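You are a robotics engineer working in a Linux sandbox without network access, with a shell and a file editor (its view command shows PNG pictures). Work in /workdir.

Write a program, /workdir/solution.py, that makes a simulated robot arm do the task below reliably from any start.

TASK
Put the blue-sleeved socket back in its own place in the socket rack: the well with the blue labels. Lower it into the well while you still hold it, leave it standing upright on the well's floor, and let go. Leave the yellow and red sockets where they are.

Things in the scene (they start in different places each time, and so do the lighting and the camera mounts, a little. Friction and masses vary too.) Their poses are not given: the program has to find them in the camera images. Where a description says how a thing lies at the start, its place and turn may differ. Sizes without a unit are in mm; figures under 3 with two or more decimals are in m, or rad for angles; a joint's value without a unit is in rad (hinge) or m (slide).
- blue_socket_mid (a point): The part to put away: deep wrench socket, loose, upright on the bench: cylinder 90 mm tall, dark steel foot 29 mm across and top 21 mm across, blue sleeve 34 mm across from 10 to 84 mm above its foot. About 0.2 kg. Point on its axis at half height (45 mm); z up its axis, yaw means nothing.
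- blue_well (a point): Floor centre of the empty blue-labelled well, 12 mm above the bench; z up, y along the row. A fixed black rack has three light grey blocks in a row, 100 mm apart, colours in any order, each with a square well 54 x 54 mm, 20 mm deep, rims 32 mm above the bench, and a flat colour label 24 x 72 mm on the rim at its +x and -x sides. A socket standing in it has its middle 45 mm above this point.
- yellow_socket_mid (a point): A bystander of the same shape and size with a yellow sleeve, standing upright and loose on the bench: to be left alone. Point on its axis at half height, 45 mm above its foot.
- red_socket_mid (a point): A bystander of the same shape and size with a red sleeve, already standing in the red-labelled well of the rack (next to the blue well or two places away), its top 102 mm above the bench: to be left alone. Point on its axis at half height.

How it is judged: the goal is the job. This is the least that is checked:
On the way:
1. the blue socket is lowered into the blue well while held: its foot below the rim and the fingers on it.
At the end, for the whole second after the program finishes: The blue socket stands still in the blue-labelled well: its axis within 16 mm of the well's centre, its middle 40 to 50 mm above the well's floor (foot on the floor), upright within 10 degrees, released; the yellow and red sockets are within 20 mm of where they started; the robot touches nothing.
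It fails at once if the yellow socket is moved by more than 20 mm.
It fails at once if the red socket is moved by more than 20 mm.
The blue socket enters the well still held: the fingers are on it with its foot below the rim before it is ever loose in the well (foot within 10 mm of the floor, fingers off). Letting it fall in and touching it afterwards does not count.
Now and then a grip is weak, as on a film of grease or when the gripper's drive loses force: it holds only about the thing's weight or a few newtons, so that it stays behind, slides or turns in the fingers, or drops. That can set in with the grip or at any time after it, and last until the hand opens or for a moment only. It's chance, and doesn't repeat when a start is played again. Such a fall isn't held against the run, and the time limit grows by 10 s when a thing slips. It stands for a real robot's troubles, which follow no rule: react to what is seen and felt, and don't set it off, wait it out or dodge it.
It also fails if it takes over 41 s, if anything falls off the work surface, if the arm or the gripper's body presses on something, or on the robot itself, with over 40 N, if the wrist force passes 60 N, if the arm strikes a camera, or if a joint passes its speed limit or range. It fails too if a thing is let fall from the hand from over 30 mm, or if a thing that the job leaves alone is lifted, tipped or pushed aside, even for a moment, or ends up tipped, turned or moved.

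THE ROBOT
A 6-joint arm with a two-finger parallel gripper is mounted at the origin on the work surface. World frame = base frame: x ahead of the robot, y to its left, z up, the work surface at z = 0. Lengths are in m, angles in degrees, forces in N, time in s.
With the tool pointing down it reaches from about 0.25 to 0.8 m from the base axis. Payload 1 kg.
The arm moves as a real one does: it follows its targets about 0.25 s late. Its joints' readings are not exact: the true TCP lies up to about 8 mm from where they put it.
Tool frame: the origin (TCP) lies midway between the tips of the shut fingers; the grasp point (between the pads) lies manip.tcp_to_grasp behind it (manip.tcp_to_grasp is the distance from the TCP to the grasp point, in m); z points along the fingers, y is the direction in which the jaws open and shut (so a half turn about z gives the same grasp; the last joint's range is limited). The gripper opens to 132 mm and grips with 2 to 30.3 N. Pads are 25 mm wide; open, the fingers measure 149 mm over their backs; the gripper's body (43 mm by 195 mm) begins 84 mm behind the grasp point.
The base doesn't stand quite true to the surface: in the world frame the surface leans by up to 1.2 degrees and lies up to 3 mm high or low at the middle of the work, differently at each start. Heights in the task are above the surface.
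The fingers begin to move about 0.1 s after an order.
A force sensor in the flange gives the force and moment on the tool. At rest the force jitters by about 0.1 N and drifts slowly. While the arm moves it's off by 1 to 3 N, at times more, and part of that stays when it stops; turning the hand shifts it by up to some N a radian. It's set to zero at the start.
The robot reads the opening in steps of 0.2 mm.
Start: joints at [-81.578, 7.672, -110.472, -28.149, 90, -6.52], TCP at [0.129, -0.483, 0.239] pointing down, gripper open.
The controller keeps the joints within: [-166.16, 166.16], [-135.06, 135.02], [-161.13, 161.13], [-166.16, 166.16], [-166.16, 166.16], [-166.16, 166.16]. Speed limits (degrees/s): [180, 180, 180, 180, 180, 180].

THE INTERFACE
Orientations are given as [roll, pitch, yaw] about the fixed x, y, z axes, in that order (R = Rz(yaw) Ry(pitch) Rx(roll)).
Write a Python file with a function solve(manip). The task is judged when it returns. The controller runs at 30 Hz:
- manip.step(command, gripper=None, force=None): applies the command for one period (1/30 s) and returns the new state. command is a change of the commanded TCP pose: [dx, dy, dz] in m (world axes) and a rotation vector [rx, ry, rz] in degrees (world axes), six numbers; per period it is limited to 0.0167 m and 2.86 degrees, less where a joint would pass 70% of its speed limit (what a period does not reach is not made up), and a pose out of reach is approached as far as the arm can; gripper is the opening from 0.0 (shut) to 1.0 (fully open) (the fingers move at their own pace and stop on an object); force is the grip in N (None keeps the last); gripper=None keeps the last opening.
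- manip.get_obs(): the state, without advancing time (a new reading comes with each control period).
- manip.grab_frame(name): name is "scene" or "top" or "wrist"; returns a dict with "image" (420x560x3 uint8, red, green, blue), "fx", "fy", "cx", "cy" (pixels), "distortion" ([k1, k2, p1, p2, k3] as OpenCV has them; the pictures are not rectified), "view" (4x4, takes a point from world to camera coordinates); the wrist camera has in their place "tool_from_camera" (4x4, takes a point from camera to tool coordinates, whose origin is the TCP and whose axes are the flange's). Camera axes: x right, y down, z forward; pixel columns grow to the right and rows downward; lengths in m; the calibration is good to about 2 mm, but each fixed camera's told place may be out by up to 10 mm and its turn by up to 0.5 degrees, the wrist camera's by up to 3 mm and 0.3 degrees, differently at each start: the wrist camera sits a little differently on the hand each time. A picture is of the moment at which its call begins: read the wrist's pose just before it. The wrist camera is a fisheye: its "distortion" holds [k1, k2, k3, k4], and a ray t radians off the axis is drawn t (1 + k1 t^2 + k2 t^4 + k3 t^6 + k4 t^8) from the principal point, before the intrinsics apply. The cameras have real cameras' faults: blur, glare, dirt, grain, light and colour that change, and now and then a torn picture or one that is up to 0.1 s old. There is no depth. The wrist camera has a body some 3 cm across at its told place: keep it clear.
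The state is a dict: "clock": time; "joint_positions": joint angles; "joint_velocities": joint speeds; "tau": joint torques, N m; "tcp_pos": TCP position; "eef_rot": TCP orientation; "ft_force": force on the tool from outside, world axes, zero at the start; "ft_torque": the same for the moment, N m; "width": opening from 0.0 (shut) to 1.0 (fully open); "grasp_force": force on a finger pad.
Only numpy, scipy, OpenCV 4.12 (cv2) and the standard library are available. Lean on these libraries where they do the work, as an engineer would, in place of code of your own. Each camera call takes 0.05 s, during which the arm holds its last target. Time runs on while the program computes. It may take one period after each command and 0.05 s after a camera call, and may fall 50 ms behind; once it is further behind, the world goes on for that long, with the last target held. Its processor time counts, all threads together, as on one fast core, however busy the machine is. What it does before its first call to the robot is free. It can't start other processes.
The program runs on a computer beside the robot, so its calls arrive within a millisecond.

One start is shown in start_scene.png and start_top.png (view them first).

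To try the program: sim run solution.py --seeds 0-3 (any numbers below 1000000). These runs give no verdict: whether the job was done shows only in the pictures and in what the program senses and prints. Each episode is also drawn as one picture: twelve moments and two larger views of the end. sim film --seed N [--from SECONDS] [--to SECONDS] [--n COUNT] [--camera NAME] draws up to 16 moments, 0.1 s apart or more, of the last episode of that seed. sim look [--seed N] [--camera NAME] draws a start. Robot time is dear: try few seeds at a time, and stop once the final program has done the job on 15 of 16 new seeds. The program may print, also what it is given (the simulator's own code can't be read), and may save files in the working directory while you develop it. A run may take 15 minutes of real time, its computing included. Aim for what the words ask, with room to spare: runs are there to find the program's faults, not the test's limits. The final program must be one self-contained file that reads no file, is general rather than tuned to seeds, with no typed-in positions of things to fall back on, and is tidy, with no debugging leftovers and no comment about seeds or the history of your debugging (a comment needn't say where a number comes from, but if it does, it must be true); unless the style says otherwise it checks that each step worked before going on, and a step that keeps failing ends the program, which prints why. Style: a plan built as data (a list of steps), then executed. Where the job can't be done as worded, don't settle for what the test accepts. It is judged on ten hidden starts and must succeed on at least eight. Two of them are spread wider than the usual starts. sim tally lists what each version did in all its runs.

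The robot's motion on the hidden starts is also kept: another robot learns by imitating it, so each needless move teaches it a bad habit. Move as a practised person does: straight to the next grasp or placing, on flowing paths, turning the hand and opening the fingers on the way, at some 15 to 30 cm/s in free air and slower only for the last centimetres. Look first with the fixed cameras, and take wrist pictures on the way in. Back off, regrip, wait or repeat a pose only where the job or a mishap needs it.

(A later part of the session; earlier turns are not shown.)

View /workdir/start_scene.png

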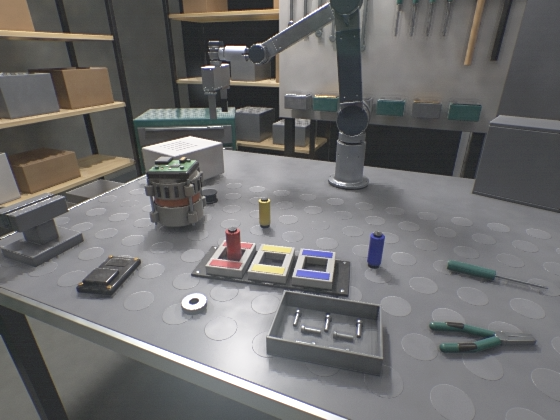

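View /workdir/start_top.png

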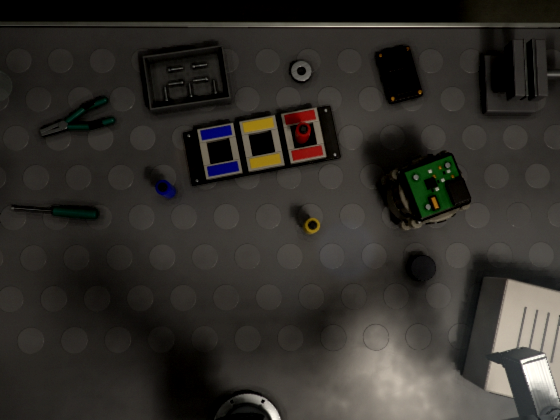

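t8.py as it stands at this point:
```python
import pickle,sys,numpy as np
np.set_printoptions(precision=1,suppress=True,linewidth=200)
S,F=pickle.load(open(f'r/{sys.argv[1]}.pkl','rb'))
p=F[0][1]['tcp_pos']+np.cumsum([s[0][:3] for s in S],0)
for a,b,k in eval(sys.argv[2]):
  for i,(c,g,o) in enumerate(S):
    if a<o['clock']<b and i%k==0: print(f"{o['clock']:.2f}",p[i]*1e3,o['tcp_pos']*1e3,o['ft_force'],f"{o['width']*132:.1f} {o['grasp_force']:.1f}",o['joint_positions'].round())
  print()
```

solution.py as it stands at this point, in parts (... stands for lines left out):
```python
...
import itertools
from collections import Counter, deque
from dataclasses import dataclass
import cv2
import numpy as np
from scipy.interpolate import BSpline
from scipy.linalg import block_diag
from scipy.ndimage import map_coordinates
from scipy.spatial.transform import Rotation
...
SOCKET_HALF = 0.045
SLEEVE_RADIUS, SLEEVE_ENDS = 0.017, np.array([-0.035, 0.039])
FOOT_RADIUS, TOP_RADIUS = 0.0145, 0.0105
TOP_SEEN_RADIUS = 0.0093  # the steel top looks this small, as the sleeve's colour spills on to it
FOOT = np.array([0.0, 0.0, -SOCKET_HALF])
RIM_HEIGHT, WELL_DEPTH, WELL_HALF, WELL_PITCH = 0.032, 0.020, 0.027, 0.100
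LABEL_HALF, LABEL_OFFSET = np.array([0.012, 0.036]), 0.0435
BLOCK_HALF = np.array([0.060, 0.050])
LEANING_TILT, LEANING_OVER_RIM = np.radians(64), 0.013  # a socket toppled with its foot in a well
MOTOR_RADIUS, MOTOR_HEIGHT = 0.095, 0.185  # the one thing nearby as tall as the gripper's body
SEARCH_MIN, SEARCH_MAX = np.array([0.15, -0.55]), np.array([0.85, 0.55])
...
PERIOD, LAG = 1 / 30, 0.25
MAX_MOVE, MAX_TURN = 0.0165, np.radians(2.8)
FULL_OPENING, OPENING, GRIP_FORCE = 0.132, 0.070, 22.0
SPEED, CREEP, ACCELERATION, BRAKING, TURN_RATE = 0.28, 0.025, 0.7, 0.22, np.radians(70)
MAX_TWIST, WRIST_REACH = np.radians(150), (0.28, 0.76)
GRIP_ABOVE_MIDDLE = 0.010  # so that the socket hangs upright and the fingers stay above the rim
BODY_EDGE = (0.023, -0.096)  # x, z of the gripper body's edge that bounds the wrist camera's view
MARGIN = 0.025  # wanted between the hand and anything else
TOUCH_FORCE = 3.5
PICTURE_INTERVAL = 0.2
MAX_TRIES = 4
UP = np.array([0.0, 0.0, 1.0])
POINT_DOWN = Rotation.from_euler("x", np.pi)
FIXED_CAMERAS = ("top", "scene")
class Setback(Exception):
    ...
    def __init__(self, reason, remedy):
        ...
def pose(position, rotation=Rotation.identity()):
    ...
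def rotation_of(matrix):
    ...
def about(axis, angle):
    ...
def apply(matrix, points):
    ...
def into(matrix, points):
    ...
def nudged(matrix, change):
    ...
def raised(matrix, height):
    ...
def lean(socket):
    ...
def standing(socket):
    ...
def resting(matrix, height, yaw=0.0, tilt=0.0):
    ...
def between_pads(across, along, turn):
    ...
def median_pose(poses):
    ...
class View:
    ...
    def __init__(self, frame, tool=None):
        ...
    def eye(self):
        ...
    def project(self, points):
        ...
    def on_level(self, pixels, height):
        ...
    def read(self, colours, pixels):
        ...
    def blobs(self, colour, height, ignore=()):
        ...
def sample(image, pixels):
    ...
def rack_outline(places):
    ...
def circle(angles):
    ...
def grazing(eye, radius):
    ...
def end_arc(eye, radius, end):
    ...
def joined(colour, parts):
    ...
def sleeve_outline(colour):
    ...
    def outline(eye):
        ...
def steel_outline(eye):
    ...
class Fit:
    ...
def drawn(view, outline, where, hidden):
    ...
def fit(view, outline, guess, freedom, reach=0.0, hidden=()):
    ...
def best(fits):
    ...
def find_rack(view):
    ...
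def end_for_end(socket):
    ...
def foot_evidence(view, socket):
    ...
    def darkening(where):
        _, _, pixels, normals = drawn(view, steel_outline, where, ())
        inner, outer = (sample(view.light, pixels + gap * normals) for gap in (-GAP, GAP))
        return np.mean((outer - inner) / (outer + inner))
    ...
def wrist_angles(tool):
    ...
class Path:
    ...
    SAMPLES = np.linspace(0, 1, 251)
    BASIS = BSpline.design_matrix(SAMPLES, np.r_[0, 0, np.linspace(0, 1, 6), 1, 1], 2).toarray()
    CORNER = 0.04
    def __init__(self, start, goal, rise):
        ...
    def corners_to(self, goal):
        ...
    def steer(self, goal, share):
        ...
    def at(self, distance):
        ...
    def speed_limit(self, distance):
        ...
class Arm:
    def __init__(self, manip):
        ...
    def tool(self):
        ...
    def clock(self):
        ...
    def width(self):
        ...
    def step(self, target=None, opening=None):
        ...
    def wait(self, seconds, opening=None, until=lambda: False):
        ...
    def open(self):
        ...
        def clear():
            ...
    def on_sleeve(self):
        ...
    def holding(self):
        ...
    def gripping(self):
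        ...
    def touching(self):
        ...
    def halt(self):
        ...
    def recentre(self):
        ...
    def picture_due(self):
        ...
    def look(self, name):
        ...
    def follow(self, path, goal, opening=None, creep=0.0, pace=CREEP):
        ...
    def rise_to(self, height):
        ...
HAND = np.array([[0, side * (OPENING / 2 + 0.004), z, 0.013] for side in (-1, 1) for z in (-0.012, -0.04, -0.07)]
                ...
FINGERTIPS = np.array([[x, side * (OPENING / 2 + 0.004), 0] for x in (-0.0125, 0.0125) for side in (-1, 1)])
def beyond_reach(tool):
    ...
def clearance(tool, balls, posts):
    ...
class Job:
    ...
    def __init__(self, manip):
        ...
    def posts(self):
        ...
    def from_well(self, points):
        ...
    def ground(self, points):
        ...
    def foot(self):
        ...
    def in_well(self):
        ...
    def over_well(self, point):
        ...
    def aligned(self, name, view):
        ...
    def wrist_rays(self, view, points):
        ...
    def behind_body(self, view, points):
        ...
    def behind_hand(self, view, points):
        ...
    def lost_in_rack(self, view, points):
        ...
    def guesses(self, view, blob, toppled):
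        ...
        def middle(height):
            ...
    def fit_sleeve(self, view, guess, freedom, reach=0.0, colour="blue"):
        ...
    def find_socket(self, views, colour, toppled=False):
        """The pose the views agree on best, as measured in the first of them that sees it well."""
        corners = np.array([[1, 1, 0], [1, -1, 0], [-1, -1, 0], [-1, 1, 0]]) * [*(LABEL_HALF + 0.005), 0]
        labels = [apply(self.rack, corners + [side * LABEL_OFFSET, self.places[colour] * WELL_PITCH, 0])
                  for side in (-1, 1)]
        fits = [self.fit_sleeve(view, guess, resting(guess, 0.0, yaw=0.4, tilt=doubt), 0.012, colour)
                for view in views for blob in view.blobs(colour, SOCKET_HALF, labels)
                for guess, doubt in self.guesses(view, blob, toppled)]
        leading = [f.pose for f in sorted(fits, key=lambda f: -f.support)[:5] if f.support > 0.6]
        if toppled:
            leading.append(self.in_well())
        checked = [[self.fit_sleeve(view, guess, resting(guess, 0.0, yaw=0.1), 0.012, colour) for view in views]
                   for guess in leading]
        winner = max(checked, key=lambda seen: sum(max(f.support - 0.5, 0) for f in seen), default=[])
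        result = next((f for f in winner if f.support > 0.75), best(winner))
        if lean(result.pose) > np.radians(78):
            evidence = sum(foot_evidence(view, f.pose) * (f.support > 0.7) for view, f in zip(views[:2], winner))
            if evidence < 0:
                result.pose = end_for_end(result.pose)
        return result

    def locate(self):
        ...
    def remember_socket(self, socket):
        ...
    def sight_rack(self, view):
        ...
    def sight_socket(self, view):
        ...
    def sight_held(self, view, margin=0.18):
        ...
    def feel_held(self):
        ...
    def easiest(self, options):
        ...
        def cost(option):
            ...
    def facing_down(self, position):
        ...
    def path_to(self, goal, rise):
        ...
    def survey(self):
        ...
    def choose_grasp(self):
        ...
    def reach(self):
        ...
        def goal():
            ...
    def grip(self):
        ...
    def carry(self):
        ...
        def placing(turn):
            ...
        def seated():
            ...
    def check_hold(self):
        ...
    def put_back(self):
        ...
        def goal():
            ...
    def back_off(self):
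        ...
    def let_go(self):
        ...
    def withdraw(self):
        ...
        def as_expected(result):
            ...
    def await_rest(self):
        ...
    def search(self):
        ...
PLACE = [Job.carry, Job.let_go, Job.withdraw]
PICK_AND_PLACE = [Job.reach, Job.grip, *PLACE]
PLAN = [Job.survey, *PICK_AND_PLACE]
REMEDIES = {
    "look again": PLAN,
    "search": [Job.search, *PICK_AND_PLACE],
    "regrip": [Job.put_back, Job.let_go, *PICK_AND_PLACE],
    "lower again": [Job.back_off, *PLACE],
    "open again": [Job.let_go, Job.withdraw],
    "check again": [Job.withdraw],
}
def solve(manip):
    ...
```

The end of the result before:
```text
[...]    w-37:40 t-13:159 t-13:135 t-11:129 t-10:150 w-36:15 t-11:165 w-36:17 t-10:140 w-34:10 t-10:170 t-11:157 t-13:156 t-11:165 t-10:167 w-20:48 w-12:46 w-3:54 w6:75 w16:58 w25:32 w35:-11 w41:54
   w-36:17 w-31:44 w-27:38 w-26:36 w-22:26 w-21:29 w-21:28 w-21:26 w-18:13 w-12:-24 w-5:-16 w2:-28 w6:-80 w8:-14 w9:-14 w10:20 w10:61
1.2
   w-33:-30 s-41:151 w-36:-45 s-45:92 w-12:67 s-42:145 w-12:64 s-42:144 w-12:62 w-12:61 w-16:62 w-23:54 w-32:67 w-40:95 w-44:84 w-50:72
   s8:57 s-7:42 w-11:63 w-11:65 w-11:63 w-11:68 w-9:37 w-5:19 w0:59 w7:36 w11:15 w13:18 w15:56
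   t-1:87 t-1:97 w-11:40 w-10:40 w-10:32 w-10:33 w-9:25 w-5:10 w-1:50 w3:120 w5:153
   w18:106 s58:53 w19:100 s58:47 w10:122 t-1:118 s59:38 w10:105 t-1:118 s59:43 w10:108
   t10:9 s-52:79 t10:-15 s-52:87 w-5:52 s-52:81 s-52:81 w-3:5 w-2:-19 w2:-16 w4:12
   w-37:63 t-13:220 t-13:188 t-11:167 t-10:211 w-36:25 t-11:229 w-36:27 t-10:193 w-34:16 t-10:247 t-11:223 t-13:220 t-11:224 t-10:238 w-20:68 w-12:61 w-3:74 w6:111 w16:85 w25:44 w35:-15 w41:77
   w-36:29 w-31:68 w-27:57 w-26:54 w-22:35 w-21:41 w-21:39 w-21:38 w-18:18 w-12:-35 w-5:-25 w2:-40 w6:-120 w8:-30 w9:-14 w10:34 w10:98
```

```bash
cd /workdir; python3 - <<'E'
s=open('solution.py').read()
s=s.replace("(-GAP, GAP)","(-1.2, 1.2)").replace("GAP=1\n","").replace("zip(views[:2], winner)","zip(views, winner)").replace("* (f.support > 0.7) for view","* (f.support > 0.75) for view")
open('solution.py','w').write(s)
E
grep -v sock r/070752_4718.log | tail -22 | cut -c1-180; python3 t8.py 070752_4718 "[(14.5,15.3,2)]"; (cat solution.py rec.py inj_drop.py; echo DELAY=0.85) > dev.py; sim run dev.py --seeds 32-35 | grep -v printed
```

```text
13.84 rack [617.4 -30.2  33.1] ax[ 0.  -0.  57.3] raw [616.5 -31.2  33.1] sup [0.96] w 33.7 g 21.9 tcp [567.3 -34.5 150.8]
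13.84   held [-3.2 -2.6 -1.3] ax[ 43.   -0.  -37.9] raw [564.2 -31.6 151.7] sup [0.76] w 33.7 g 21.9 tcp [567.3 -34.5 150.8]
14.06 rack [616.6 -30.6  32.2] ax[ 0.  -0.  57.3] raw [616.4 -30.6  31.9] sup [0.95] w 33.7 g 21.9 tcp [588.4 -35.8 148.3]
14.06   held [-3.2 -2.6 -1.3] ax[ 43.   -0.  -37.9] raw [585.1 -33.  148.3] sup [0.89] w 33.7 g 21.9 tcp [588.4 -35.8 148.3]
14.28 rack [616.5 -30.8  32.4] ax[ 0.  -0.  57.3] raw [616.4 -30.8  32.4] sup [0.96] w 33.7 g 21.9 tcp [604.3 -36.6 138.1]
14.28   held [-3.2 -2.6 -1.3] ax[ 43.   -0.  -37.9] raw [601.1 -33.9 137.4] sup [0.82] w 33.7 g 21.9 tcp [604.3 -36.6 138.1]
14.49 rack [616.4 -30.8  33. ] ax[ 0.  -0.  57.3] raw [616.  -31.2  33. ] sup [0.96] w 33.7 g 21.9 tcp [609.2 -36.4 116.9]
14.49   held [-3.2 -2.6 -1.3] ax[ 43.   -0.  -37.9] raw [606.  -33.7 115.8] sup [0.83] w 33.7 g 21.9 tcp [609.2 -36.4 116.9]
14.71 rack [616.4 -30.8  32.5] ax[ 0.  -0.  57.3] raw [616.5 -30.2  32.5] sup [0.94] w 33.7 g 21.9 tcp [610.6 -36.5  95.3]
14.71   held [-3.2 -2.6 -1.3] ax[ 43.   -0.  -37.9] raw [607.5 -33.9  94.2] sup [0.81] w 33.7 g 21.9 tcp [610.6 -36.5  95.3]
15.06   held [-3.2 -2.6 -1.3] ax[ 43.   -0.  -37.9] raw [610.2 -32.2  73.2] sup [0.83] w 33.7 g 21.9 tcp [613.4 -34.9  74.4]
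15.97 rack [616.4 -30.7  32.4] ax[ 0.  -0.  57.3] raw [616.8 -30.7  32.4] sup [0.94] w 33.7 g 21.9 tcp [611.9 -33.  101.6]
16.19 rack [616.5 -30.7  32.4] ax[ 0.  -0.  57.3] raw [616.7 -30.7  32.4] sup [0.94] w 33.7 g 21.9 tcp [611.8 -33.  102.7]
16.19   held [-3.2 -2.6 -1.3] ax[ 43.   -0.  -37.9] raw [608.6 -30.4 101.6] sup [0.86] w 33.7 g 21.9 tcp [611.8 -33.  102.7]
16.41 rack [616.7 -30.7  32.4] ax[ 0.  -0.  57.3] raw [617.3 -31.2  32.3] sup [0.93] w 33.7 g 21.9 tcp [612.7 -33.2 121.3]
16.41   held [-3.2 -2.6 -1.3] ax[ 43.   -0.  -37.9] raw [609.5 -30.5 120.1] sup [0.87] w 33.7 g 21.9 tcp [612.7 -33.2 121.3]
16.62 rack [616.8 -30.7  32.4] ax[ 0.  -0.  57.3] raw [617.4 -31.3  32.3] sup [0.82] w 33.7 g 21.9 tcp [617.7 -33.4 130.6]
16.62   held [-3.2 -2.6 -1.3] ax[ 43.   -0.  -37.9] raw [614.6 -30.8 129.2] sup [0.9] w 33.7 g 21.9 tcp [617.7 -33.4 130.6]
16.84 rack [617.3 -30.7  32.3] ax[ 0.  -0.  57.3] raw [618.  -30.4  32.3] sup [0.87] w 33.7 g 21.9 tcp [619.1 -33.4 104.1]
16.84   held [-3.2 -2.6 -1.3] ax[ 43.   -0.  -37.9] raw [616.  -30.8 102.6] sup [0.89] w 33.7 g 21.9 tcp [619.1 -33.4 104.1]
17.06 rack [617.4 -30.7  32.3] ax[ 0.  -0.  57.3] raw [618.3 -30.5  32.8] sup [0.89] w 33.7 g 21.9 tcp [619.6 -33.5  82.4]
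17.06   held [-3.2 -2.6 -1.3] ax[ 43.   -0.  -37.9] raw [616.6 -30.9  80.9] sup [0.86] w 33.7 g 21.9 tcp [619.6 -33.5  82.4]
14.57 [619.6 -33.2  83.4] [610.3 -36.5 108.3] [-2.3  1.2 -3.6] 33.7 21.9 [ -12.   49. -118. -118.   98.   -6.]
14.64 [619.6 -33.2  73.7] [610.4 -36.5 101.3] [-2.7  1.3 -3.3] 33.7 21.9 [ -12.   50. -118. -120.   98.   -6.]
14.71 [619.6 -33.2  69.8] [610.6 -36.5  95.3] [-2.8  1.5 -2.3] 33.7 21.9 [ -11.   52. -118. -121.   98.   -6.]
14.82 [619.6 -33.2  64.7] [610.8 -36.5  84.7] [-2.5  1.  -3.1] 33.7 21.9 [ -11.   54. -117. -123.   98.   -6.]
14.89 [619.6 -33.2  62.9] [611.1 -36.1  80.1] [-2.   1.1 -3.1] 33.7 21.9 [ -11.   55. -117. -123.   98.   -7.]
14.96 [619.6 -33.2  61.3] [611.5 -35.4  76.1] [-2.2  1.3 -2.4] 33.7 21.9 [ -11.   55. -116. -124.   98.   -7.]
15.03 [619.6 -33.2  59.6] [612.8 -35.   75. ] [-2.8  0.6  6.6] 33.7 21.9 [ -11.   56. -116. -125.   98.   -7.]
15.14 [619.6 -33.2  75.5] [612.6 -34.2  70. ] [ 1.   0.3 -4.3] 33.7 21.9 [ -11.   57. -116. -125.   98.   -7.]
15.21 [619.6 -33.2  85.3] [612.7 -34.   70.1] [ 1.3  0.7 -4. ] 33.7 21.9 [ -11.   57. -116. -125.   98.   -7.]
15.28 [619.6 -33.2  90.4] [612.8 -33.8  72.6] [ 1.6  0.7 -4.8] 33.7 21.9 [ -11.   56. -116. -124.   98.   -7.]

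seed 32: stopped at 28.96 s: the arm or the gripper's body pressed on something with over 40 N (arm upper on table_c0) (28.96 s, 0.8 s of it while the program computed)
  peaks (forces smoothed over 0.04 s; joint_speed as a share of its limit): {'wrist_N': 14.52, 'joint_speed': 0.63}
    5.8 s, carry: the socket left the fingers
    6.6 locate [440.7 -21.7  13.6] [-54.6 -17.3   1. ] 1.0
    6.8 locate [441.  -22.5  13.6] [-54.5 -17.5  -0.3] 1.0
    8.7 locate [440.8 -24.   13.6] [-54.4 -18.   -0.7] 1.0
    8.9 locate [440.7 -24.   13.6] [-54.4 -18.   -0.7] 1.0
    16.4 s, carry: the socket met something above the well's floor
    19.0 seated foot [ -6.2  11.2 -19.7] slid [-0.5 -0.4 -0.4] gripped [ 8.  -1.7 -1.2] F [-4.2  2.8  9.8] clear 18
    20.3 locate [ 612.7 -174.4   44.9] [-51.9   3.3  24. ] 0.85
    20.3 s, withdraw: the socket does not stand in the well
    21.1 locate [ 610.  -174.2   44.9] [-51.2   5.1  25.1] 0.82
    21.4 locate [ 610.1 -174.3   44.9] [-51.2   5.2  25.1] 0.79
    22.9 locate [ 620.4 -179.3   56.9] [ 0.   0.  57.3] 0.76
    23.2 locate [ 595.6 -177.4   44.9] [47.7 21.1 23.6] 0.71
    23.4 locate [ 597.1 -172.4   44.9] [ 51.5 -10.7  22.8] 0.97
    23.6 locate [341.8  10.   16.9] [ 52.9 -21.9   0.4] 0.95
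    23.9 locate [ 597.8 -172.3   44.9] [ 50.8 -11.3  24. ] 0.9
    24.1 locate [ 630.4 -176.5   44.9] [52.   4.1 23.6] 0.77
    24.4 locate [ 631.8 -176.6   44.9] [52.1  3.2 23.7] 0.74
    rec 071144_3989 max|j6| 33
seed 33: ran (22.66 s, 0.28 s of it while the program computed)
  peaks (forces smoothed over 0.04 s; joint_speed as a share of its limit): {'wrist_N': 10.97, 'joint_speed': 0.58}
    5.6 s, carry: the socket left the fingers
    6.7 locate [425.  -63.7   7.9] [-55.3 -15.1  -0.3] 0.91
    6.9 locate [424.9 -63.7   7.9] [-55.2 -15.3   0. ] 0.91
    8.8 locate [423.8 -63.4   7.9] [-55.3 -15.   -0.8] 0.96
    9.0 locate [423.8 -63.5   7.9] [-55.4 -14.7  -0.8] 0.93
    16.8 s, carry: the socket met something above the well's floor
    19.8 seated foot [ -0.5   1.7 -22.6] slid [-0.9  0.6 -0.7] gripped [ 3.7 -2.7  0. ] F [-3.3  4.8  9.2] clear 45
      final [0.89] [ 0.8  6.7 18.2] 0.81
    21.2 s: the blue socket stands in its well.
    rec 071126_5920 max|j6| 32
seed 34: ran (29.47 s, 0.45 s of it while the program computed)
  peaks (forces smoothed over 0.04 s; joint_speed as a share of its limit): {'wrist_N': 11.65, 'joint_speed': 0.5}
    6.3 s, carry: the socket left the fingers
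    7.6 locate [471.8 367.3   9.5] [57.  -5.5  0.4] 1.0
    7.8 locate [472.1 367.4   9.5] [57.  -5.6  0.4] 1.0
    9.8 locate [475.6 362.5   9.5] [57.2 -3.4  0.9] 0.91
    10.0 locate [475.6 362.4   9.5] [57.2 -3.3  0.9] 0.93
    12.3 s, reach: the fingers did not get down beside the socket
    13.8 locate [475.8 366.5  13.6] [57.2 -3.2 -0.7] 0.93
    14.0 locate [475.8 366.4  13.6] [57.2 -3.3 -0.6] 0.93
    15.3 locate [476.3 364.4  13.5] [57.2 -3.5  0.7] 1.0
    15.4 locate [476.5 364.4  13.5] [57.2 -3.8  0.7] 1.0
    17.6 s, reach: the fingers did not get down beside the socket
    19.1 locate [475.9 366.5  13.5] [57.2 -3.1 -0.2] 0.93
    19.3 locate [475.9 366.5  13.5] [57.2 -3.1 -0.3] 0.93
    20.6 locate [476.3 364.4  13.4] [57.2 -3.6  0.7] 1.0
    20.8 locate [476.5 364.4  13.4] [57.2 -3.8  0.7] 1.0
    22.9 s, reach: the fingers did not get down beside the socket
    24.4 locate [475.8 366.2  13.5] [57.2 -3.  -0.2] 0.93
    24.5 locate [475.6 366.2  13.5] [57.2 -3.1  0.3] 0.93
    25.9 locate [476.3 364.1  13.5] [57.2 -3.6  0.7] 1.0
    26.0 locate [476.6 364.   13.5] [57.2 -3.9  0.7] 1.0
    28.2 s, reach: the fingers did not get down beside the socket
    Giving up: reach failed 4 times.
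    rec 071141_7990 max|j6| 28
seed 35: ran (25.4 s, 0.2 s of it while the program computed)
  peaks (forces smoothed over 0.04 s; joint_speed as a share of its limit): {'wrist_N': 5.71, 'joint_speed': 0.3}
    5.5 s, carry: the socket left the fingers
    7.1 locate [673.4 -41.   47. ] [ 0.   0.  57.3] 0.5
    7.2 locate [672.6 -41.5  47. ] [ 0.   0.  57.3] 0.45
    7.4 locate [673.4 -40.8  47. ] [ 0.   0.  57.3] 0.54
    7.6 locate [674.2 -40.2  47. ] [ 0.   0.  57.3] 0.54
    7.8 locate [673.2 -40.8  47. ] [ 0.   0.  57.3] 0.49
    8.0 locate [673.4 -40.7  47. ] [ 0.   0.  57.3] 0.51
    8.2 locate [674.2 -40.1  47. ] [ 0.   0.  57.3] 0.54
    8.3 locate [673.3 -40.6  47. ] [ 0.   0.  57.3] 0.54
    8.5 locate [671.4 -41.4  47. ] [ 0.   0.  57.3] 0.56
    8.7 locate [166.3 205.2   7. ] [ 4.2 57.1 -0.3] 0.7
    8.9 locate [673.8 -40.5  47. ] [ 0.   0.  57.3] 0.57
    9.1 locate [488.2 -99.4  35. ] [ 0.   0.  57.3] 0.69
    9.3 locate [487.1 -99.5  35. ] [ 0.   0.  57.3] 0.65
    9.4 locate [671.9 -41.6  47. ] [ 0.   0.  57.3] 0.52
    9.6 locate [672.1 -41.2  47. ] [ 0.   0.  57.3] 0.55
    9.8 locate [674.5 -40.3  47. ] [ 0.   0.  57.3] 0.51
    10.0 locate [672.1 -41.6  47. ] [ 0.   0.  57.3] 0.48
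    10.2 locate [668.6 -42.1  47. ] [ 0.   0.  57.3] 0.55
    10.4 locate [ 488.  -100.6   35. ] [ 0.   0.  57.3] 0.67
    10.6 locate [673.3 -40.8  47. ] [ 0.   0.  57.3] 0.51
    10.7 locate [ 486.  -100.2   35. ] [ 0.   0.  57.3] 0.74
    10.9 locate [ 489.6 -102.6    7. ] [ 5.7 57.  -0.2] 0.61
    11.0 s, search: the socket is not seen at rest anywhere
    11.4 locate [674.3 -40.2  47. ] [ 0.   0.  57.3] 0.51
    11.6 locate [674.3 -40.2  47. ] [ 0.   0.  57.3] 0.54
    11.8 locate [ 488.5 -101.    35. ] [ 0.   0.  57.3] 0.62
    12.0 locate [673.1 -40.9  47. ] [ 0.   0.  57.3] 0.54
    12.2 locate [674.3 -40.4  47. ] [ 0.   0.  57.3] 0.49
    12.3 locate [673.4 -40.8  47. ] [ 0.   0.  57.3] 0.54
    12.5 locate [ 486.3 -100.9   35. ] [ 0.   0.  57.3] 0.67
    12.7 locate [674.2 -40.1  47. ] [ 0.   0.  57.3] 0.59
    12.9 locate [673.8 -40.7  47. ] [ 0.   0.  57.3] 0.49
    13.1 locate [673.8 -40.4  47. ] [ 0.   0.  57.3] 0.6
    13.3 locate [ 487.9 -101.4   35. ] [ 0.   0.  57.3] 0.64
    13.4 locate [ 488.3 -101.3   35. ] [ 0.   0.  57.3] 0.71
    13.6 locate [ 489.3 -101.9    7. ] [ 7.6 56.8 -0.1] 0.61
    13.8 locate [674.  -40.3  47. ] [ 0.   0.  57.3] 0.54
    14.0 locate [ 486.6 -103.    35. ] [ 0.   0.  57.3] 0.74
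    14.2 locate [674.5 -40.   47. ] [ 0.   0.  57.3] 0.57
    14.4 locate [ 487.1 -100.3   35. ] [ 0.   0.  57.3] 0.71
    14.6 locate [673.9 -40.4  47. ] [ 0.   0.  57.3] 0.49
    14.7 locate [674.  -40.2  47. ] [ 0.   0.  57.3] 0.57
    14.9 locate [674.4 -40.2  47. ] [ 0.   0.  57.3] 0.51
    15.1 locate [670.9 -42.1  47. ] [ 0.   0.  57.3] 0.47
    15.3 locate [ 489.2 -100.8   35. ] [ 0.   0.  57.3] 0.64
    15.4 s, search: the socket is not seen at rest anywhere
    15.8 locate [673.4 -40.5  47. ] [ 0.   0.  57.3] 0.51
    16.0 locate [673.6 -40.7  47. ] [ 0.   0.  57.3] 0.54
    16.2 locate [672.7 -40.8  47. ] [ 0.   0.  57.3] 0.56
    16.4 locate [488.2 -99.4  35. ] [ 0.   0.  57.3] 0.65
    16.5 locate [673.8 -40.5  47. ] [ 0.   0.  57.3] 0.54
    16.7 locate [673.5 -40.5  47. ] [ 0.   0.  57.3] 0.51
    16.9 locate [671.9 -41.6  47. ] [ 0.   0.  57.3] 0.45
    17.1 locate [673.4 -40.6  47. ] [ 0.   0.  57.3] 0.54
    17.3 locate [673.  -40.7  47. ] [ 0.   0.  57.3] 0.53
    17.4 locate [673.8 -40.6  47. ] [ 0.   0.  57.3] 0.54
    17.6 locate [671.8 -41.5  47. ] [ 0.   0.  57.3] 0.56
    17.8 locate [487.8 -99.6  35. ] [ 0.   0.  57.3] 0.58
    18.0 locate [488.6 -97.7  35. ] [ 0.   0.  57.3] 0.64
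    18.2 locate [670.  -41.7  47. ] [ 0.   0.  57.3] 0.55
    18.4 locate [673.4 -40.8  47. ] [ 0.   0.  57.3] 0.51
    18.6 locate [486.9 -98.8  35. ] [ 0.   0.  57.3] 0.7
    18.7 locate [671.2 -41.3  47. ] [ 0.   0.  57.3] 0.56
    18.9 locate [673.9 -40.3  47. ] [ 0.   0.  57.3] 0.54
    19.1 locate [487.5 -99.5  35. ] [ 0.   0.  57.3] 0.64
    19.3 locate [ 487.7 -101.4   35. ] [ 0.   0.  57.3] 0.67
    19.5 locate [672.8 -41.3  47. ] [ 0.   0.  57.3] 0.5
    19.6 locate [673.6 -40.5  47. ] [ 0.   0.  57.3] 0.51
    19.7 s, search: the socket is not seen at rest anywhere
    20.2 locate [673.1 -40.9  47. ] [ 0.   0.  57.3] 0.53
    20.4 locate [673.6 -40.8  47. ] [ 0.   0.  57.3] 0.54
    20.5 locate [766.4  -9.4  35. ] [ 0.   0.  57.3] 0.68
    20.7 locate [673.6 -40.8  47. ] [ 0.   0.  57.3] 0.54
    20.9 locate [673.4 -40.9  47. ] [ 0.   0.  57.3] 0.49
    21.1 locate [673.8 -40.6  47. ] [ 0.   0.  57.3] 0.51
    21.3 locate [671.2 -41.4  47. ] [ 0.   0.  57.3] 0.56
    21.4 locate [667.8 -41.9  47. ] [ 0.   0.  57.3] 0.53
    21.6 locate [ 487.6 -102.6    7. ] [ 2.9 57.2 -0.2] 0.66
    21.8 locate [670.5 -41.3  47. ] [ 0.   0.  57.3] 0.5
    22.0 locate [671.7 -41.8  47. ] [ 0.   0.  57.3] 0.55
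    22.2 locate [673.6 -40.8  47. ] [ 0.   0.  57.3] 0.57
    22.4 locate [489.9 -99.8  35. ] [ 0.   0.  57.3] 0.62
    22.6 locate [673.7 -40.7  47. ] [ 0.   0.  57.3] 0.51
    22.7 locate [ 488.3 -101.8    7. ] [ 3.4 57.2 -0. ] 0.68
    22.9 locate [671.3 -41.   47. ] [ 0.   0.  57.3] 0.56
    23.1 locate [673.1 -41.2  47. ] [ 0.   0.  57.3] 0.53
    23.3 locate [673.6 -40.7  47. ] [ 0.   0.  57.3] 0.49
    23.5 locate [487.3 -99.4  35. ] [ 0.   0.  57.3] 0.67
    23.6 locate [674.4 -40.2  47. ] [ 0.   0.  57.3] 0.59
    23.8 locate [673.2 -41.2  47. ] [ 0.   0.  57.3] 0.53
    24.0 locate [ 488.2 -100.4   35. ] [ 0.   0.  57.3] 0.48
    24.1 s, search: the socket is not seen at rest anywhere
    Giving up: search failed 4 times.
    rec 071223_4970 max|j6| 8
seed 32 drawn, picture: /workdir/pics/film_72_32.png
seed 33 drawn, picture: /workdir/pics/film_72_33.png
seed 34 drawn, picture: /workdir/pics/film_72_34.png
seed 35 drawn, picture: /workdir/pics/film_72_35.png
4 run
```

View /workdir/pics/film_72_32.png

View /workdir/pics/film_72_35.png

```bash
cd /workdir; python3 t8.py 071141_7990 "[(10,12.5,4)]"; python3 t8.py 071144_3989 "[(9,19.5,9),(24.4,29,7)]"
```

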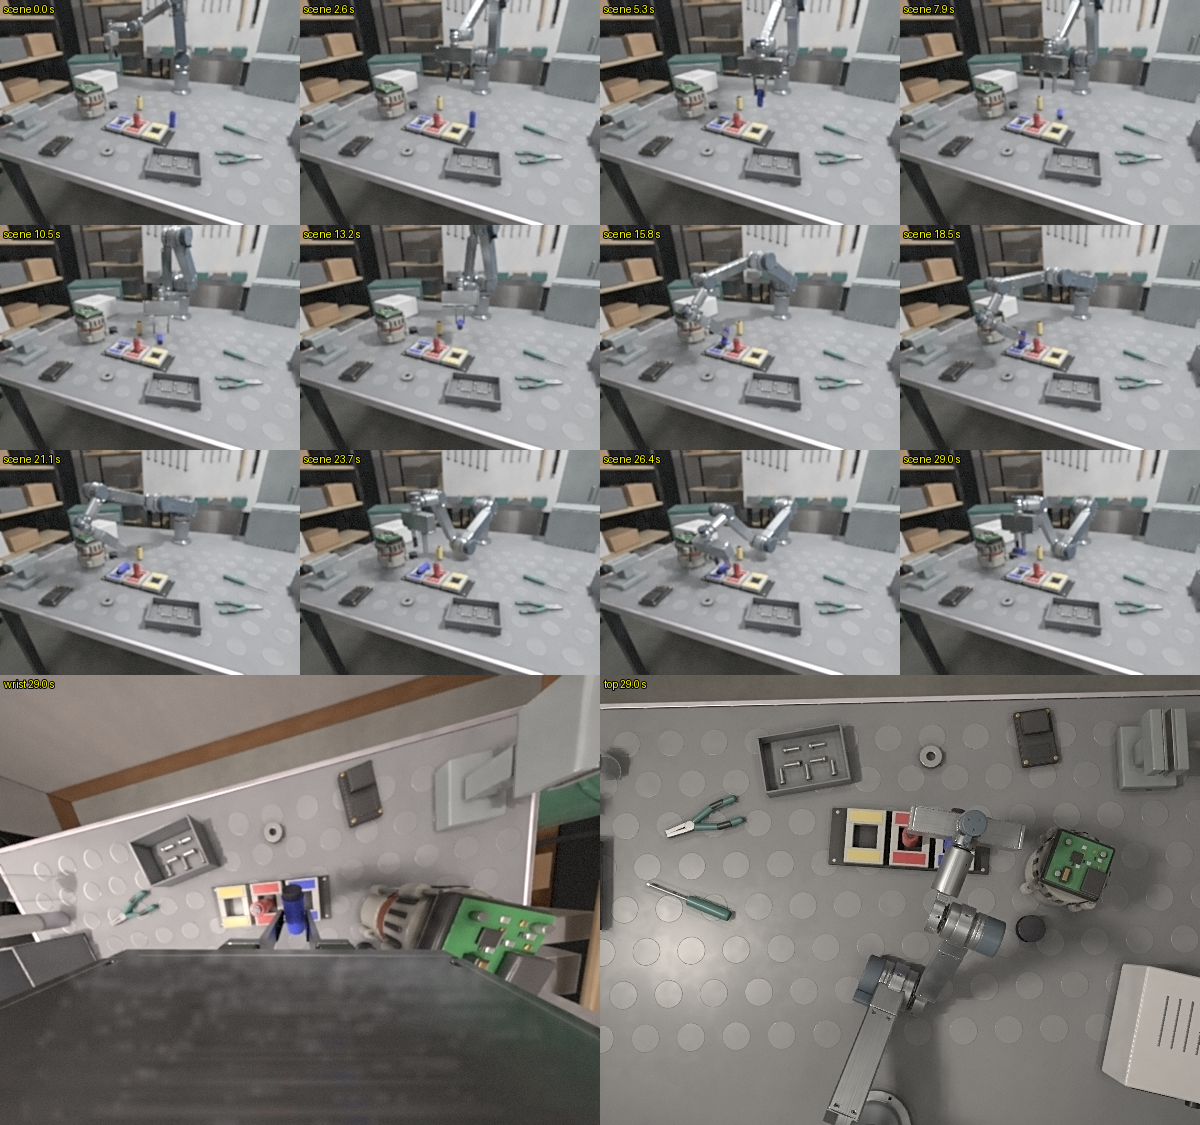

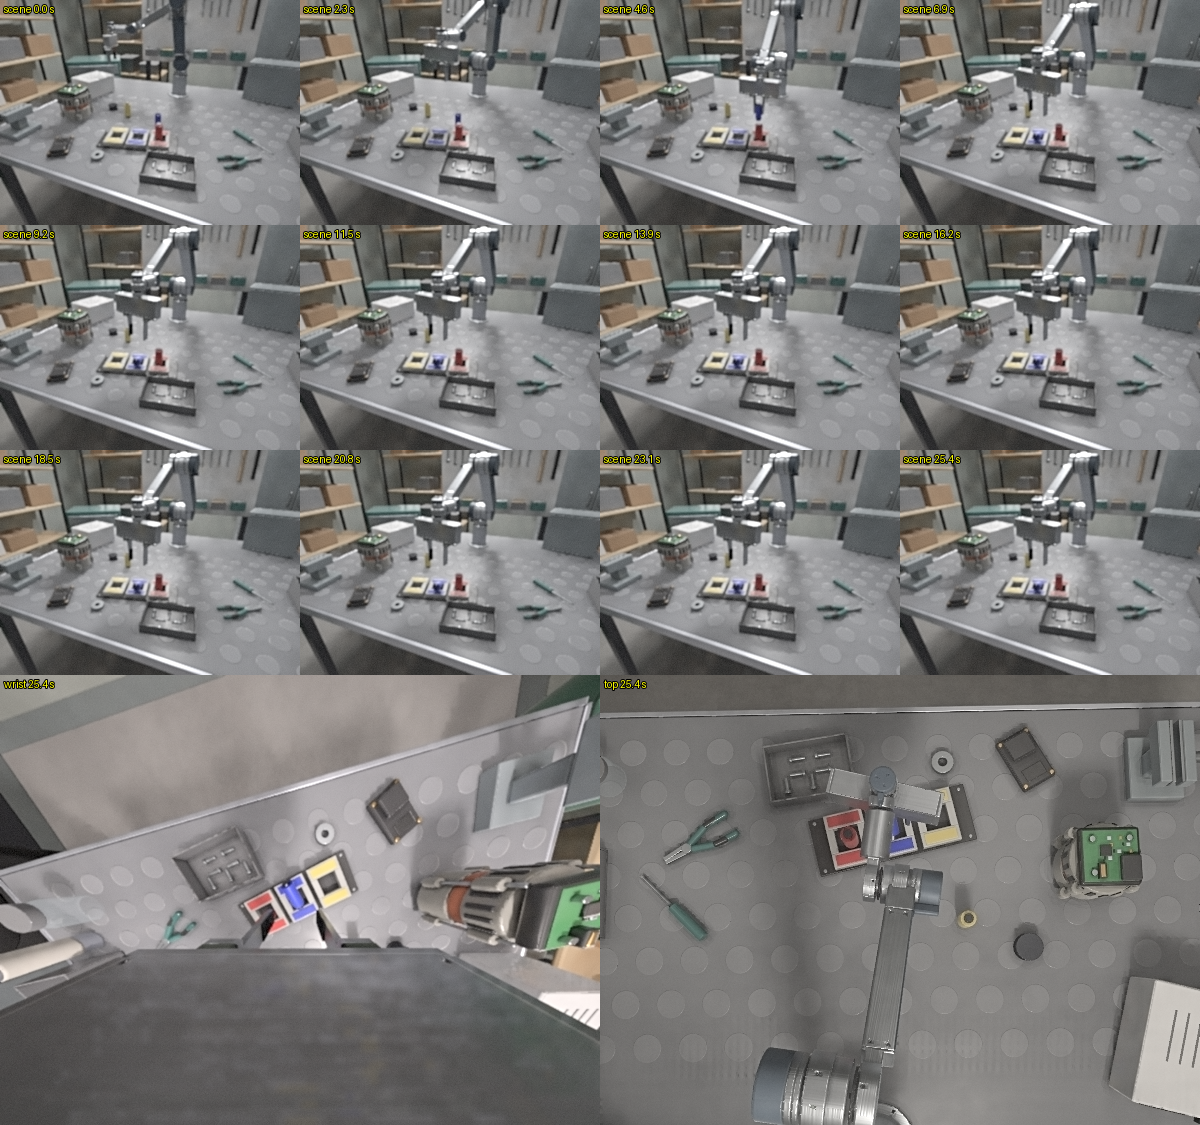

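```text
10.15 [472.4 367.7 148.2] [472.2 367.3 149.8] [ 1.4 -0.4 -0.1] 70.0 0.0 [ 32.  29. -98. -38.  90.  -5.]
10.33 [476.  365.  141.9] [472.1 367.3 149.2] [ 1.1 -0.2  0.1] 70.0 0.0 [ 32.  29. -98. -38.  90.  -5.]
10.52 [477.7 363.8 134. ] [472.9 367.7 144.5] [ 0.6 -0.   0.4] 70.0 0.0 [ 32.  30. -97. -35.  91.  -3.]
10.70 [478.  363.6 125.1] [474.8 366.3 136.7] [ 0.2  0.2 -0.1] 70.0 0.0 [ 31.  32. -92. -27.  94.   1.]
10.88 [478.  363.5 118.5] [476.  365.8 128.2] [ 0. -1. -0.] 70.0 0.0 [ 29.  36. -86. -17.  98.   6.]
11.02 [477.8 363.4 109.4] [476.7 365.6 122.1] [-0.7  0.2  0.8] 70.0 0.0 [ 28.  38. -81. -10. 100.  10.]
11.20 [476.6 364.2 100.2] [476.7 365.5 113.1] [-1.8 -0.2  1. ] 70.0 0.0 [ 27.  43. -73.   0. 104.  16.]
11.38 [476.5 365.1  83.1] [476.6 365.7 103.7] [-1.  -0.1  0.9] 70.0 0.0 [ 26.  47. -67.   8. 106.  21.]
11.57 [476.4 365.9  56.5] [475.8 365.8  88.7] [-1.7 -0.   0.1] 70.0 0.0 [ 26.  49. -65.  10. 107.  23.]
11.75 [476.6 366.2  42.4] [477.2 366.   67.7] [-2.  -0.3  0.4] 70.0 0.0 [ 26.  52. -65.   8. 108.  23.]
11.88 [477.  366.6  29.6] [477.7 366.2  53.1] [-0.9 -0.4  0.5] 70.0 0.0 [ 26.  53. -66.   7. 108.  23.]
12.07 [478.  366.6  24.9] [477.1 365.9  36.8] [-1.5 -0.1  0.7] 70.0 0.0 [ 26.  54. -66.   5. 108.  23.]
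12.20 [478.2 366.6  23.3] [476.7 365.7  29.8] [-1.7 -0.3  0.3] 70.0 0.0 [ 26.  55. -66.   5. 108.  23.]
12.33 [478.2 366.6  26.7] [477.3 366.1  27.4] [-3.4 -2.1 11.6] 70.0 5.4 [ 26.  55. -66.   5. 108.  23.]
12.47 [478.2 366.6  31.4] [478.2 366.4  27.4] [-3.3 -1.9 10.5] 70.0 4.8 [ 26.  55. -66.   4. 108.  23.]

9.33 [436.3 -25.  136.8] [441.4 -21.5 151.9] [1.9 0.2 0.7] 70.0 0.0 [ -11.    9. -130.  -50.   91.   -2.]
9.68 [435.7 -25.3 107.6] [439.3 -23.2 129.7] [0.8 0.4 0.7] 70.0 0.0 [ -13.   13. -138.  -71.   96.  -16.]
10.08 [436.4 -25.   63.9] [438.1 -23.8  99.6] [0.8 1.5 1.8] 70.0 0.0 [ -17.   26. -145.  -99.  102.  -31.]
10.48 [435.4 -25.1  30. ] [434.7 -22.5  52.4] [1.8 0.6 0.9] 70.0 0.0 [ -17.   39. -145. -113.  103.  -33.]
10.78 [435.4 -25.1  25.5] [435.  -23.6  33.9] [1.7 0.8 1.1] 70.0 0.0 [ -17.   44. -144. -117.  103.  -33.]
11.08 [435.4 -25.1  21.7] [435.6 -25.5  27.4] [1.8 1.5 1. ] 70.0 0.0 [ -17.   46. -143. -118.  103.  -33.]
11.38 [435.4 -25.1  18. ] [435.6 -25.7  23.1] [1.  1.2 1.1] 70.0 0.0 [ -17.   47. -143. -119.  103.  -33.]
11.68 [435.4 -25.1  14.2] [435.6 -25.7  19.3] [1.5 1.  0.8] 70.0 0.0 [ -17.   48. -143. -120.  103.  -33.]
11.98 [435.4 -25.1  10.5] [435.6 -25.7  15.5] [1.3 0.9 0.5] 70.0 0.0 [ -17.   49. -142. -120.  103.  -33.]
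12.28 [435.4 -25.1  10.5] [435.5 -25.7  12.9] [1.3 0.8 0.9] 55.0 0.0 [ -17.   50. -142. -121.  103.  -33.]
12.68 [435.4 -25.1  36.8] [436.  -25.7  16.2] [ 1.4  1.4 -3.4] 33.5 21.9 [ -17.   49. -142. -120.  103.  -33.]
13.03 [437.5 -27.1 120.7] [437.9 -26.4  72.4] [ 0.6  1.1 -2.4] 33.5 21.9 [ -17.   34. -145. -107.  103.  -33.]
13.43 [471.  -58.4 150.2] [446.7 -35.5 126.4] [ 1.9  0.4 -1.6] 33.5 22.0 [ -18.   17. -141.  -82.  102.  -32.]
13.83 [512.4 -97.1 155. ] [481.7 -66.9 143.9] [ 1.8 -0.1 -1.6] 33.5 22.0 [ -19.   16. -122.  -47.  100.  -26.]
14.23 [ 553.6 -136.   153.1] [ 521.3 -103.7  147.3] [ 2.7  0.4 -2.9] 33.5 22.0 [-21.  28. -93.  -9.  99. -17.]
14.63 [ 588.8 -169.2  142.4] [ 558.2 -137.8  145.1] [ 2.2 -0.1 -4.1] 33.5 22.0 [-22.  48. -56.  27.  98.  -8.]
14.98 [ 607.6 -186.4   98.6] [ 580.  -156.9  134.3] [ 2.  -0.6 -4.3] 33.5 22.0 [-23.  67. -23.  52.  98.  -4.]
15.38 [ 607.7 -186.1   66.8] [ 584.8 -162.3  103.6] [ 2.3  0.1 -4.3] 33.5 22.0 [-24.  68. -27.  46.  97.  -2.]
15.78 [ 608.5 -186.4   56.8] [ 584.6 -164.    90. ] [ 2.3 -0.1 -4.1] 33.5 22.0 [-24.  63. -39.  34.  97.  -1.]
16.18 [ 608.4 -186.4   48.5] [ 586.3 -162.    82.7] [ 1.7 -0.5 -4.2] 33.5 22.0 [-23.  63. -40.  32.  97.  -1.]
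16.53 [ 608.4 -186.4   80.5] [ 585.4 -161.5   80.8] [ 3.1 -0.7 -3.8] 33.5 22.0 [-23.  63. -40.  32.  97.  -1.]
16.83 [ 608.4 -186.4   99.6] [ 586.1 -161.8  113.7] [ 1.8  0.3 -4.2] 33.5 22.0 [-23.  61. -38.  37.  97.  -1.]
17.13 [ 608.4 -186.4   99.6] [ 585.6 -161.6  125.4] [ 2.1 -0.1 -4.6] 33.5 22.0 [-23.  61. -36.  38.  97.  -1.]
17.48 [ 609.  -187.1  114.8] [ 585.5 -161.5  127.5] [ 2.4 -0.1 -5.6] 33.5 22.0 [-23.  61. -36.  39.  97.  -1.]
17.88 [ 631.  -212.    80.3] [ 599.7 -170.4  146.9] [ 1.6 -0.4 -3.5] 33.5 22.0 [-23.  67. -21.  49.  96.   0.]
18.28 [ 631.  -212.    43.2] [ 602.4 -176.1   98.2] [ 2.1 -0.3 -4.6] 33.5 22.0 [-23.  75. -13.  51.  95.   2.]
18.63 [ 631.3 -212.1   34. ] [ 601.2 -175.9   72.5] [ 2.7  0.2 -4.4] 33.5 22.0 [-23.  75. -16.  47.  95.   2.]
18.93 [ 631.3 -212.1   26.6] [ 601.2 -176.    62.7] [ 2.2 -0.5 -4.6] 33.5 22.0 [-23.  76. -17.  46.  95.   2.]
19.23 [ 631.3 -212.1   34.8] [ 601.4 -176.6   61. ] [ 2.5  0.1 -2.1] 48.4 0.0 [-23.  76. -17.  46.  95.   2.]

24.72 [ 646.1 -212.1  131.8] [ 610.2 -174.5  157.1] [ 1.5  0.2 -0. ] 70.0 0.0 [-21. 118.  89.  62.  90.   2.]
25.00 [ 639.7 -211.7  109.3] [ 607.  -174.5  154.9] [1.6 0.1 0.1] 70.0 0.0 [-21. 115.  85.  66.  89.  -1.]
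25.33 [ 639.  -211.3   68.5] [ 604.2 -174.4  125.7] [3.8 0.7 0.1] 70.0 0.0 [-20. 110.  69.  70.  87.  -6.]
25.62 [ 637.1 -211.1   42.7] [ 601.9 -173.8   96.5] [ 1.4  0.7 -0.5] 70.0 0.0 [-20. 111.  67.  70.  87.  -7.]
25.90 [ 634.7 -210.7   34.8] [ 599.1 -173.4   70.6] [ 2.4  0.4 -0.9] 70.0 0.0 [-20. 114.  67.  69.  86.  -7.]
26.13 [ 634.5 -210.7   31.9] [ 597.6 -173.1   63.5] [ 2.2  0.3 -0.2] 70.0 0.0 [-20. 114.  67.  69.  86.  -8.]
26.37 [ 634.5 -210.7   29. ] [ 597.2 -173.1   60.2] [ 2.4  0.4 -0.7] 70.0 0.0 [-20. 115.  67.  68.  86.  -8.]
26.60 [ 634.5 -210.7   26. ] [ 597.1 -173.1   57.2] [ 2.6  0.3 -0.2] 70.0 0.0 [-20. 115.  67.  68.  86.  -8.]
26.83 [ 634.5 -210.7   23.1] [ 597.1 -173.1   54.3] [ 2.6  0.7 -0.5] 70.0 0.0 [-20. 115.  67.  68.  86.  -8.]
27.07 [ 634.5 -210.7   20.2] [ 597.1 -173.1   51.4] [ 2.2  0.5 -0.5] 70.0 0.0 [-20. 116.  67.  68.  86.  -8.]
27.30 [ 634.5 -210.7   18.9] [ 597.1 -173.    48.5] [ 2.3  0.5 -0.8] 70.0 0.0 [-20. 116.  67.  67.  86.  -8.]
27.58 [ 634.5 -210.7   19.7] [ 597.1 -173.2   47.4] [2.4 0.1 0. ] 33.3 21.7 [-20. 116.  68.  67.  86.  -8.]
27.87 [ 634.5 -210.7   70.4] [ 596.3 -172.9   55.4] [ 1.9 -0.2 -3.9] 33.3 21.5 [-20. 115.  67.  68.  86.  -8.]
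28.15 [ 634.6 -210.8   94.2] [ 597.7 -173.3   99. ] [ 2.7  0.  -3.5] 33.3 21.6 [-20. 110.  65.  71.  86.  -8.]
28.48 [ 636.1 -212.   108.6] [ 599.3 -170.2  130.1] [ 2.5  0.6 -2.7] 33.3 21.6 [-20. 110.  72.  71.  88.  -9.]
28.77 [ 643.1 -218.2  115.8] [ 602.4 -172.2  139.7] [ 2.2  0.5 -3.4] 33.3 21.6 [-22. 117.  87.  65.  91. -11.]
```

```bash
cd /workdir; cat > t20.py <<'E'
import pickle,numpy as np
from scipy.optimize import least_squares
from solution import *
Q=[];T=[]
for k in ('071144_3989','071141_7990','070752_4718','070827_8500','065723_4571'):
    for s in pickle.load(open(f'r/{k}.pkl','rb'))[0][::10]:
        o=s[2]; Q.append(np.radians(o['joint_positions'])); T.append(pose(o['tcp_pos'],Rotation.from_euler('xyz',o['eef_rot'],degrees=True)))
Q=np.array(Q);T=np.array(T)
def fk(p):
    d1,a2,a3,d4,d5,L=p; q1,q2,q3,q4=Q[:,:4].T; a=q2-q3; b=a+q4
    r=a2*np.sin(q2)+a3*np.sin(a)+d5*np.sin(b); z=d1+a2*np.cos(q2)+a3*np.cos(a)+d5*np.cos(b)
    return np.c_[r*np.cos(q1)-d4*np.sin(q1),r*np.sin(q1)+d4*np.cos(q1),z]+L*T[:,:3,2]
r=least_squares(lambda p:(fk(p)-T[:,:3,3]).ravel(),[.2,.4,.4,.05,.1,.28]); print(r.x,np.abs(r.fun).max())
E
python3 t20.py
```

```text
[0.25078 0.36287 0.33133 0.05676 0.15616 0.2156 ] 7.626665965432267e-11
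```

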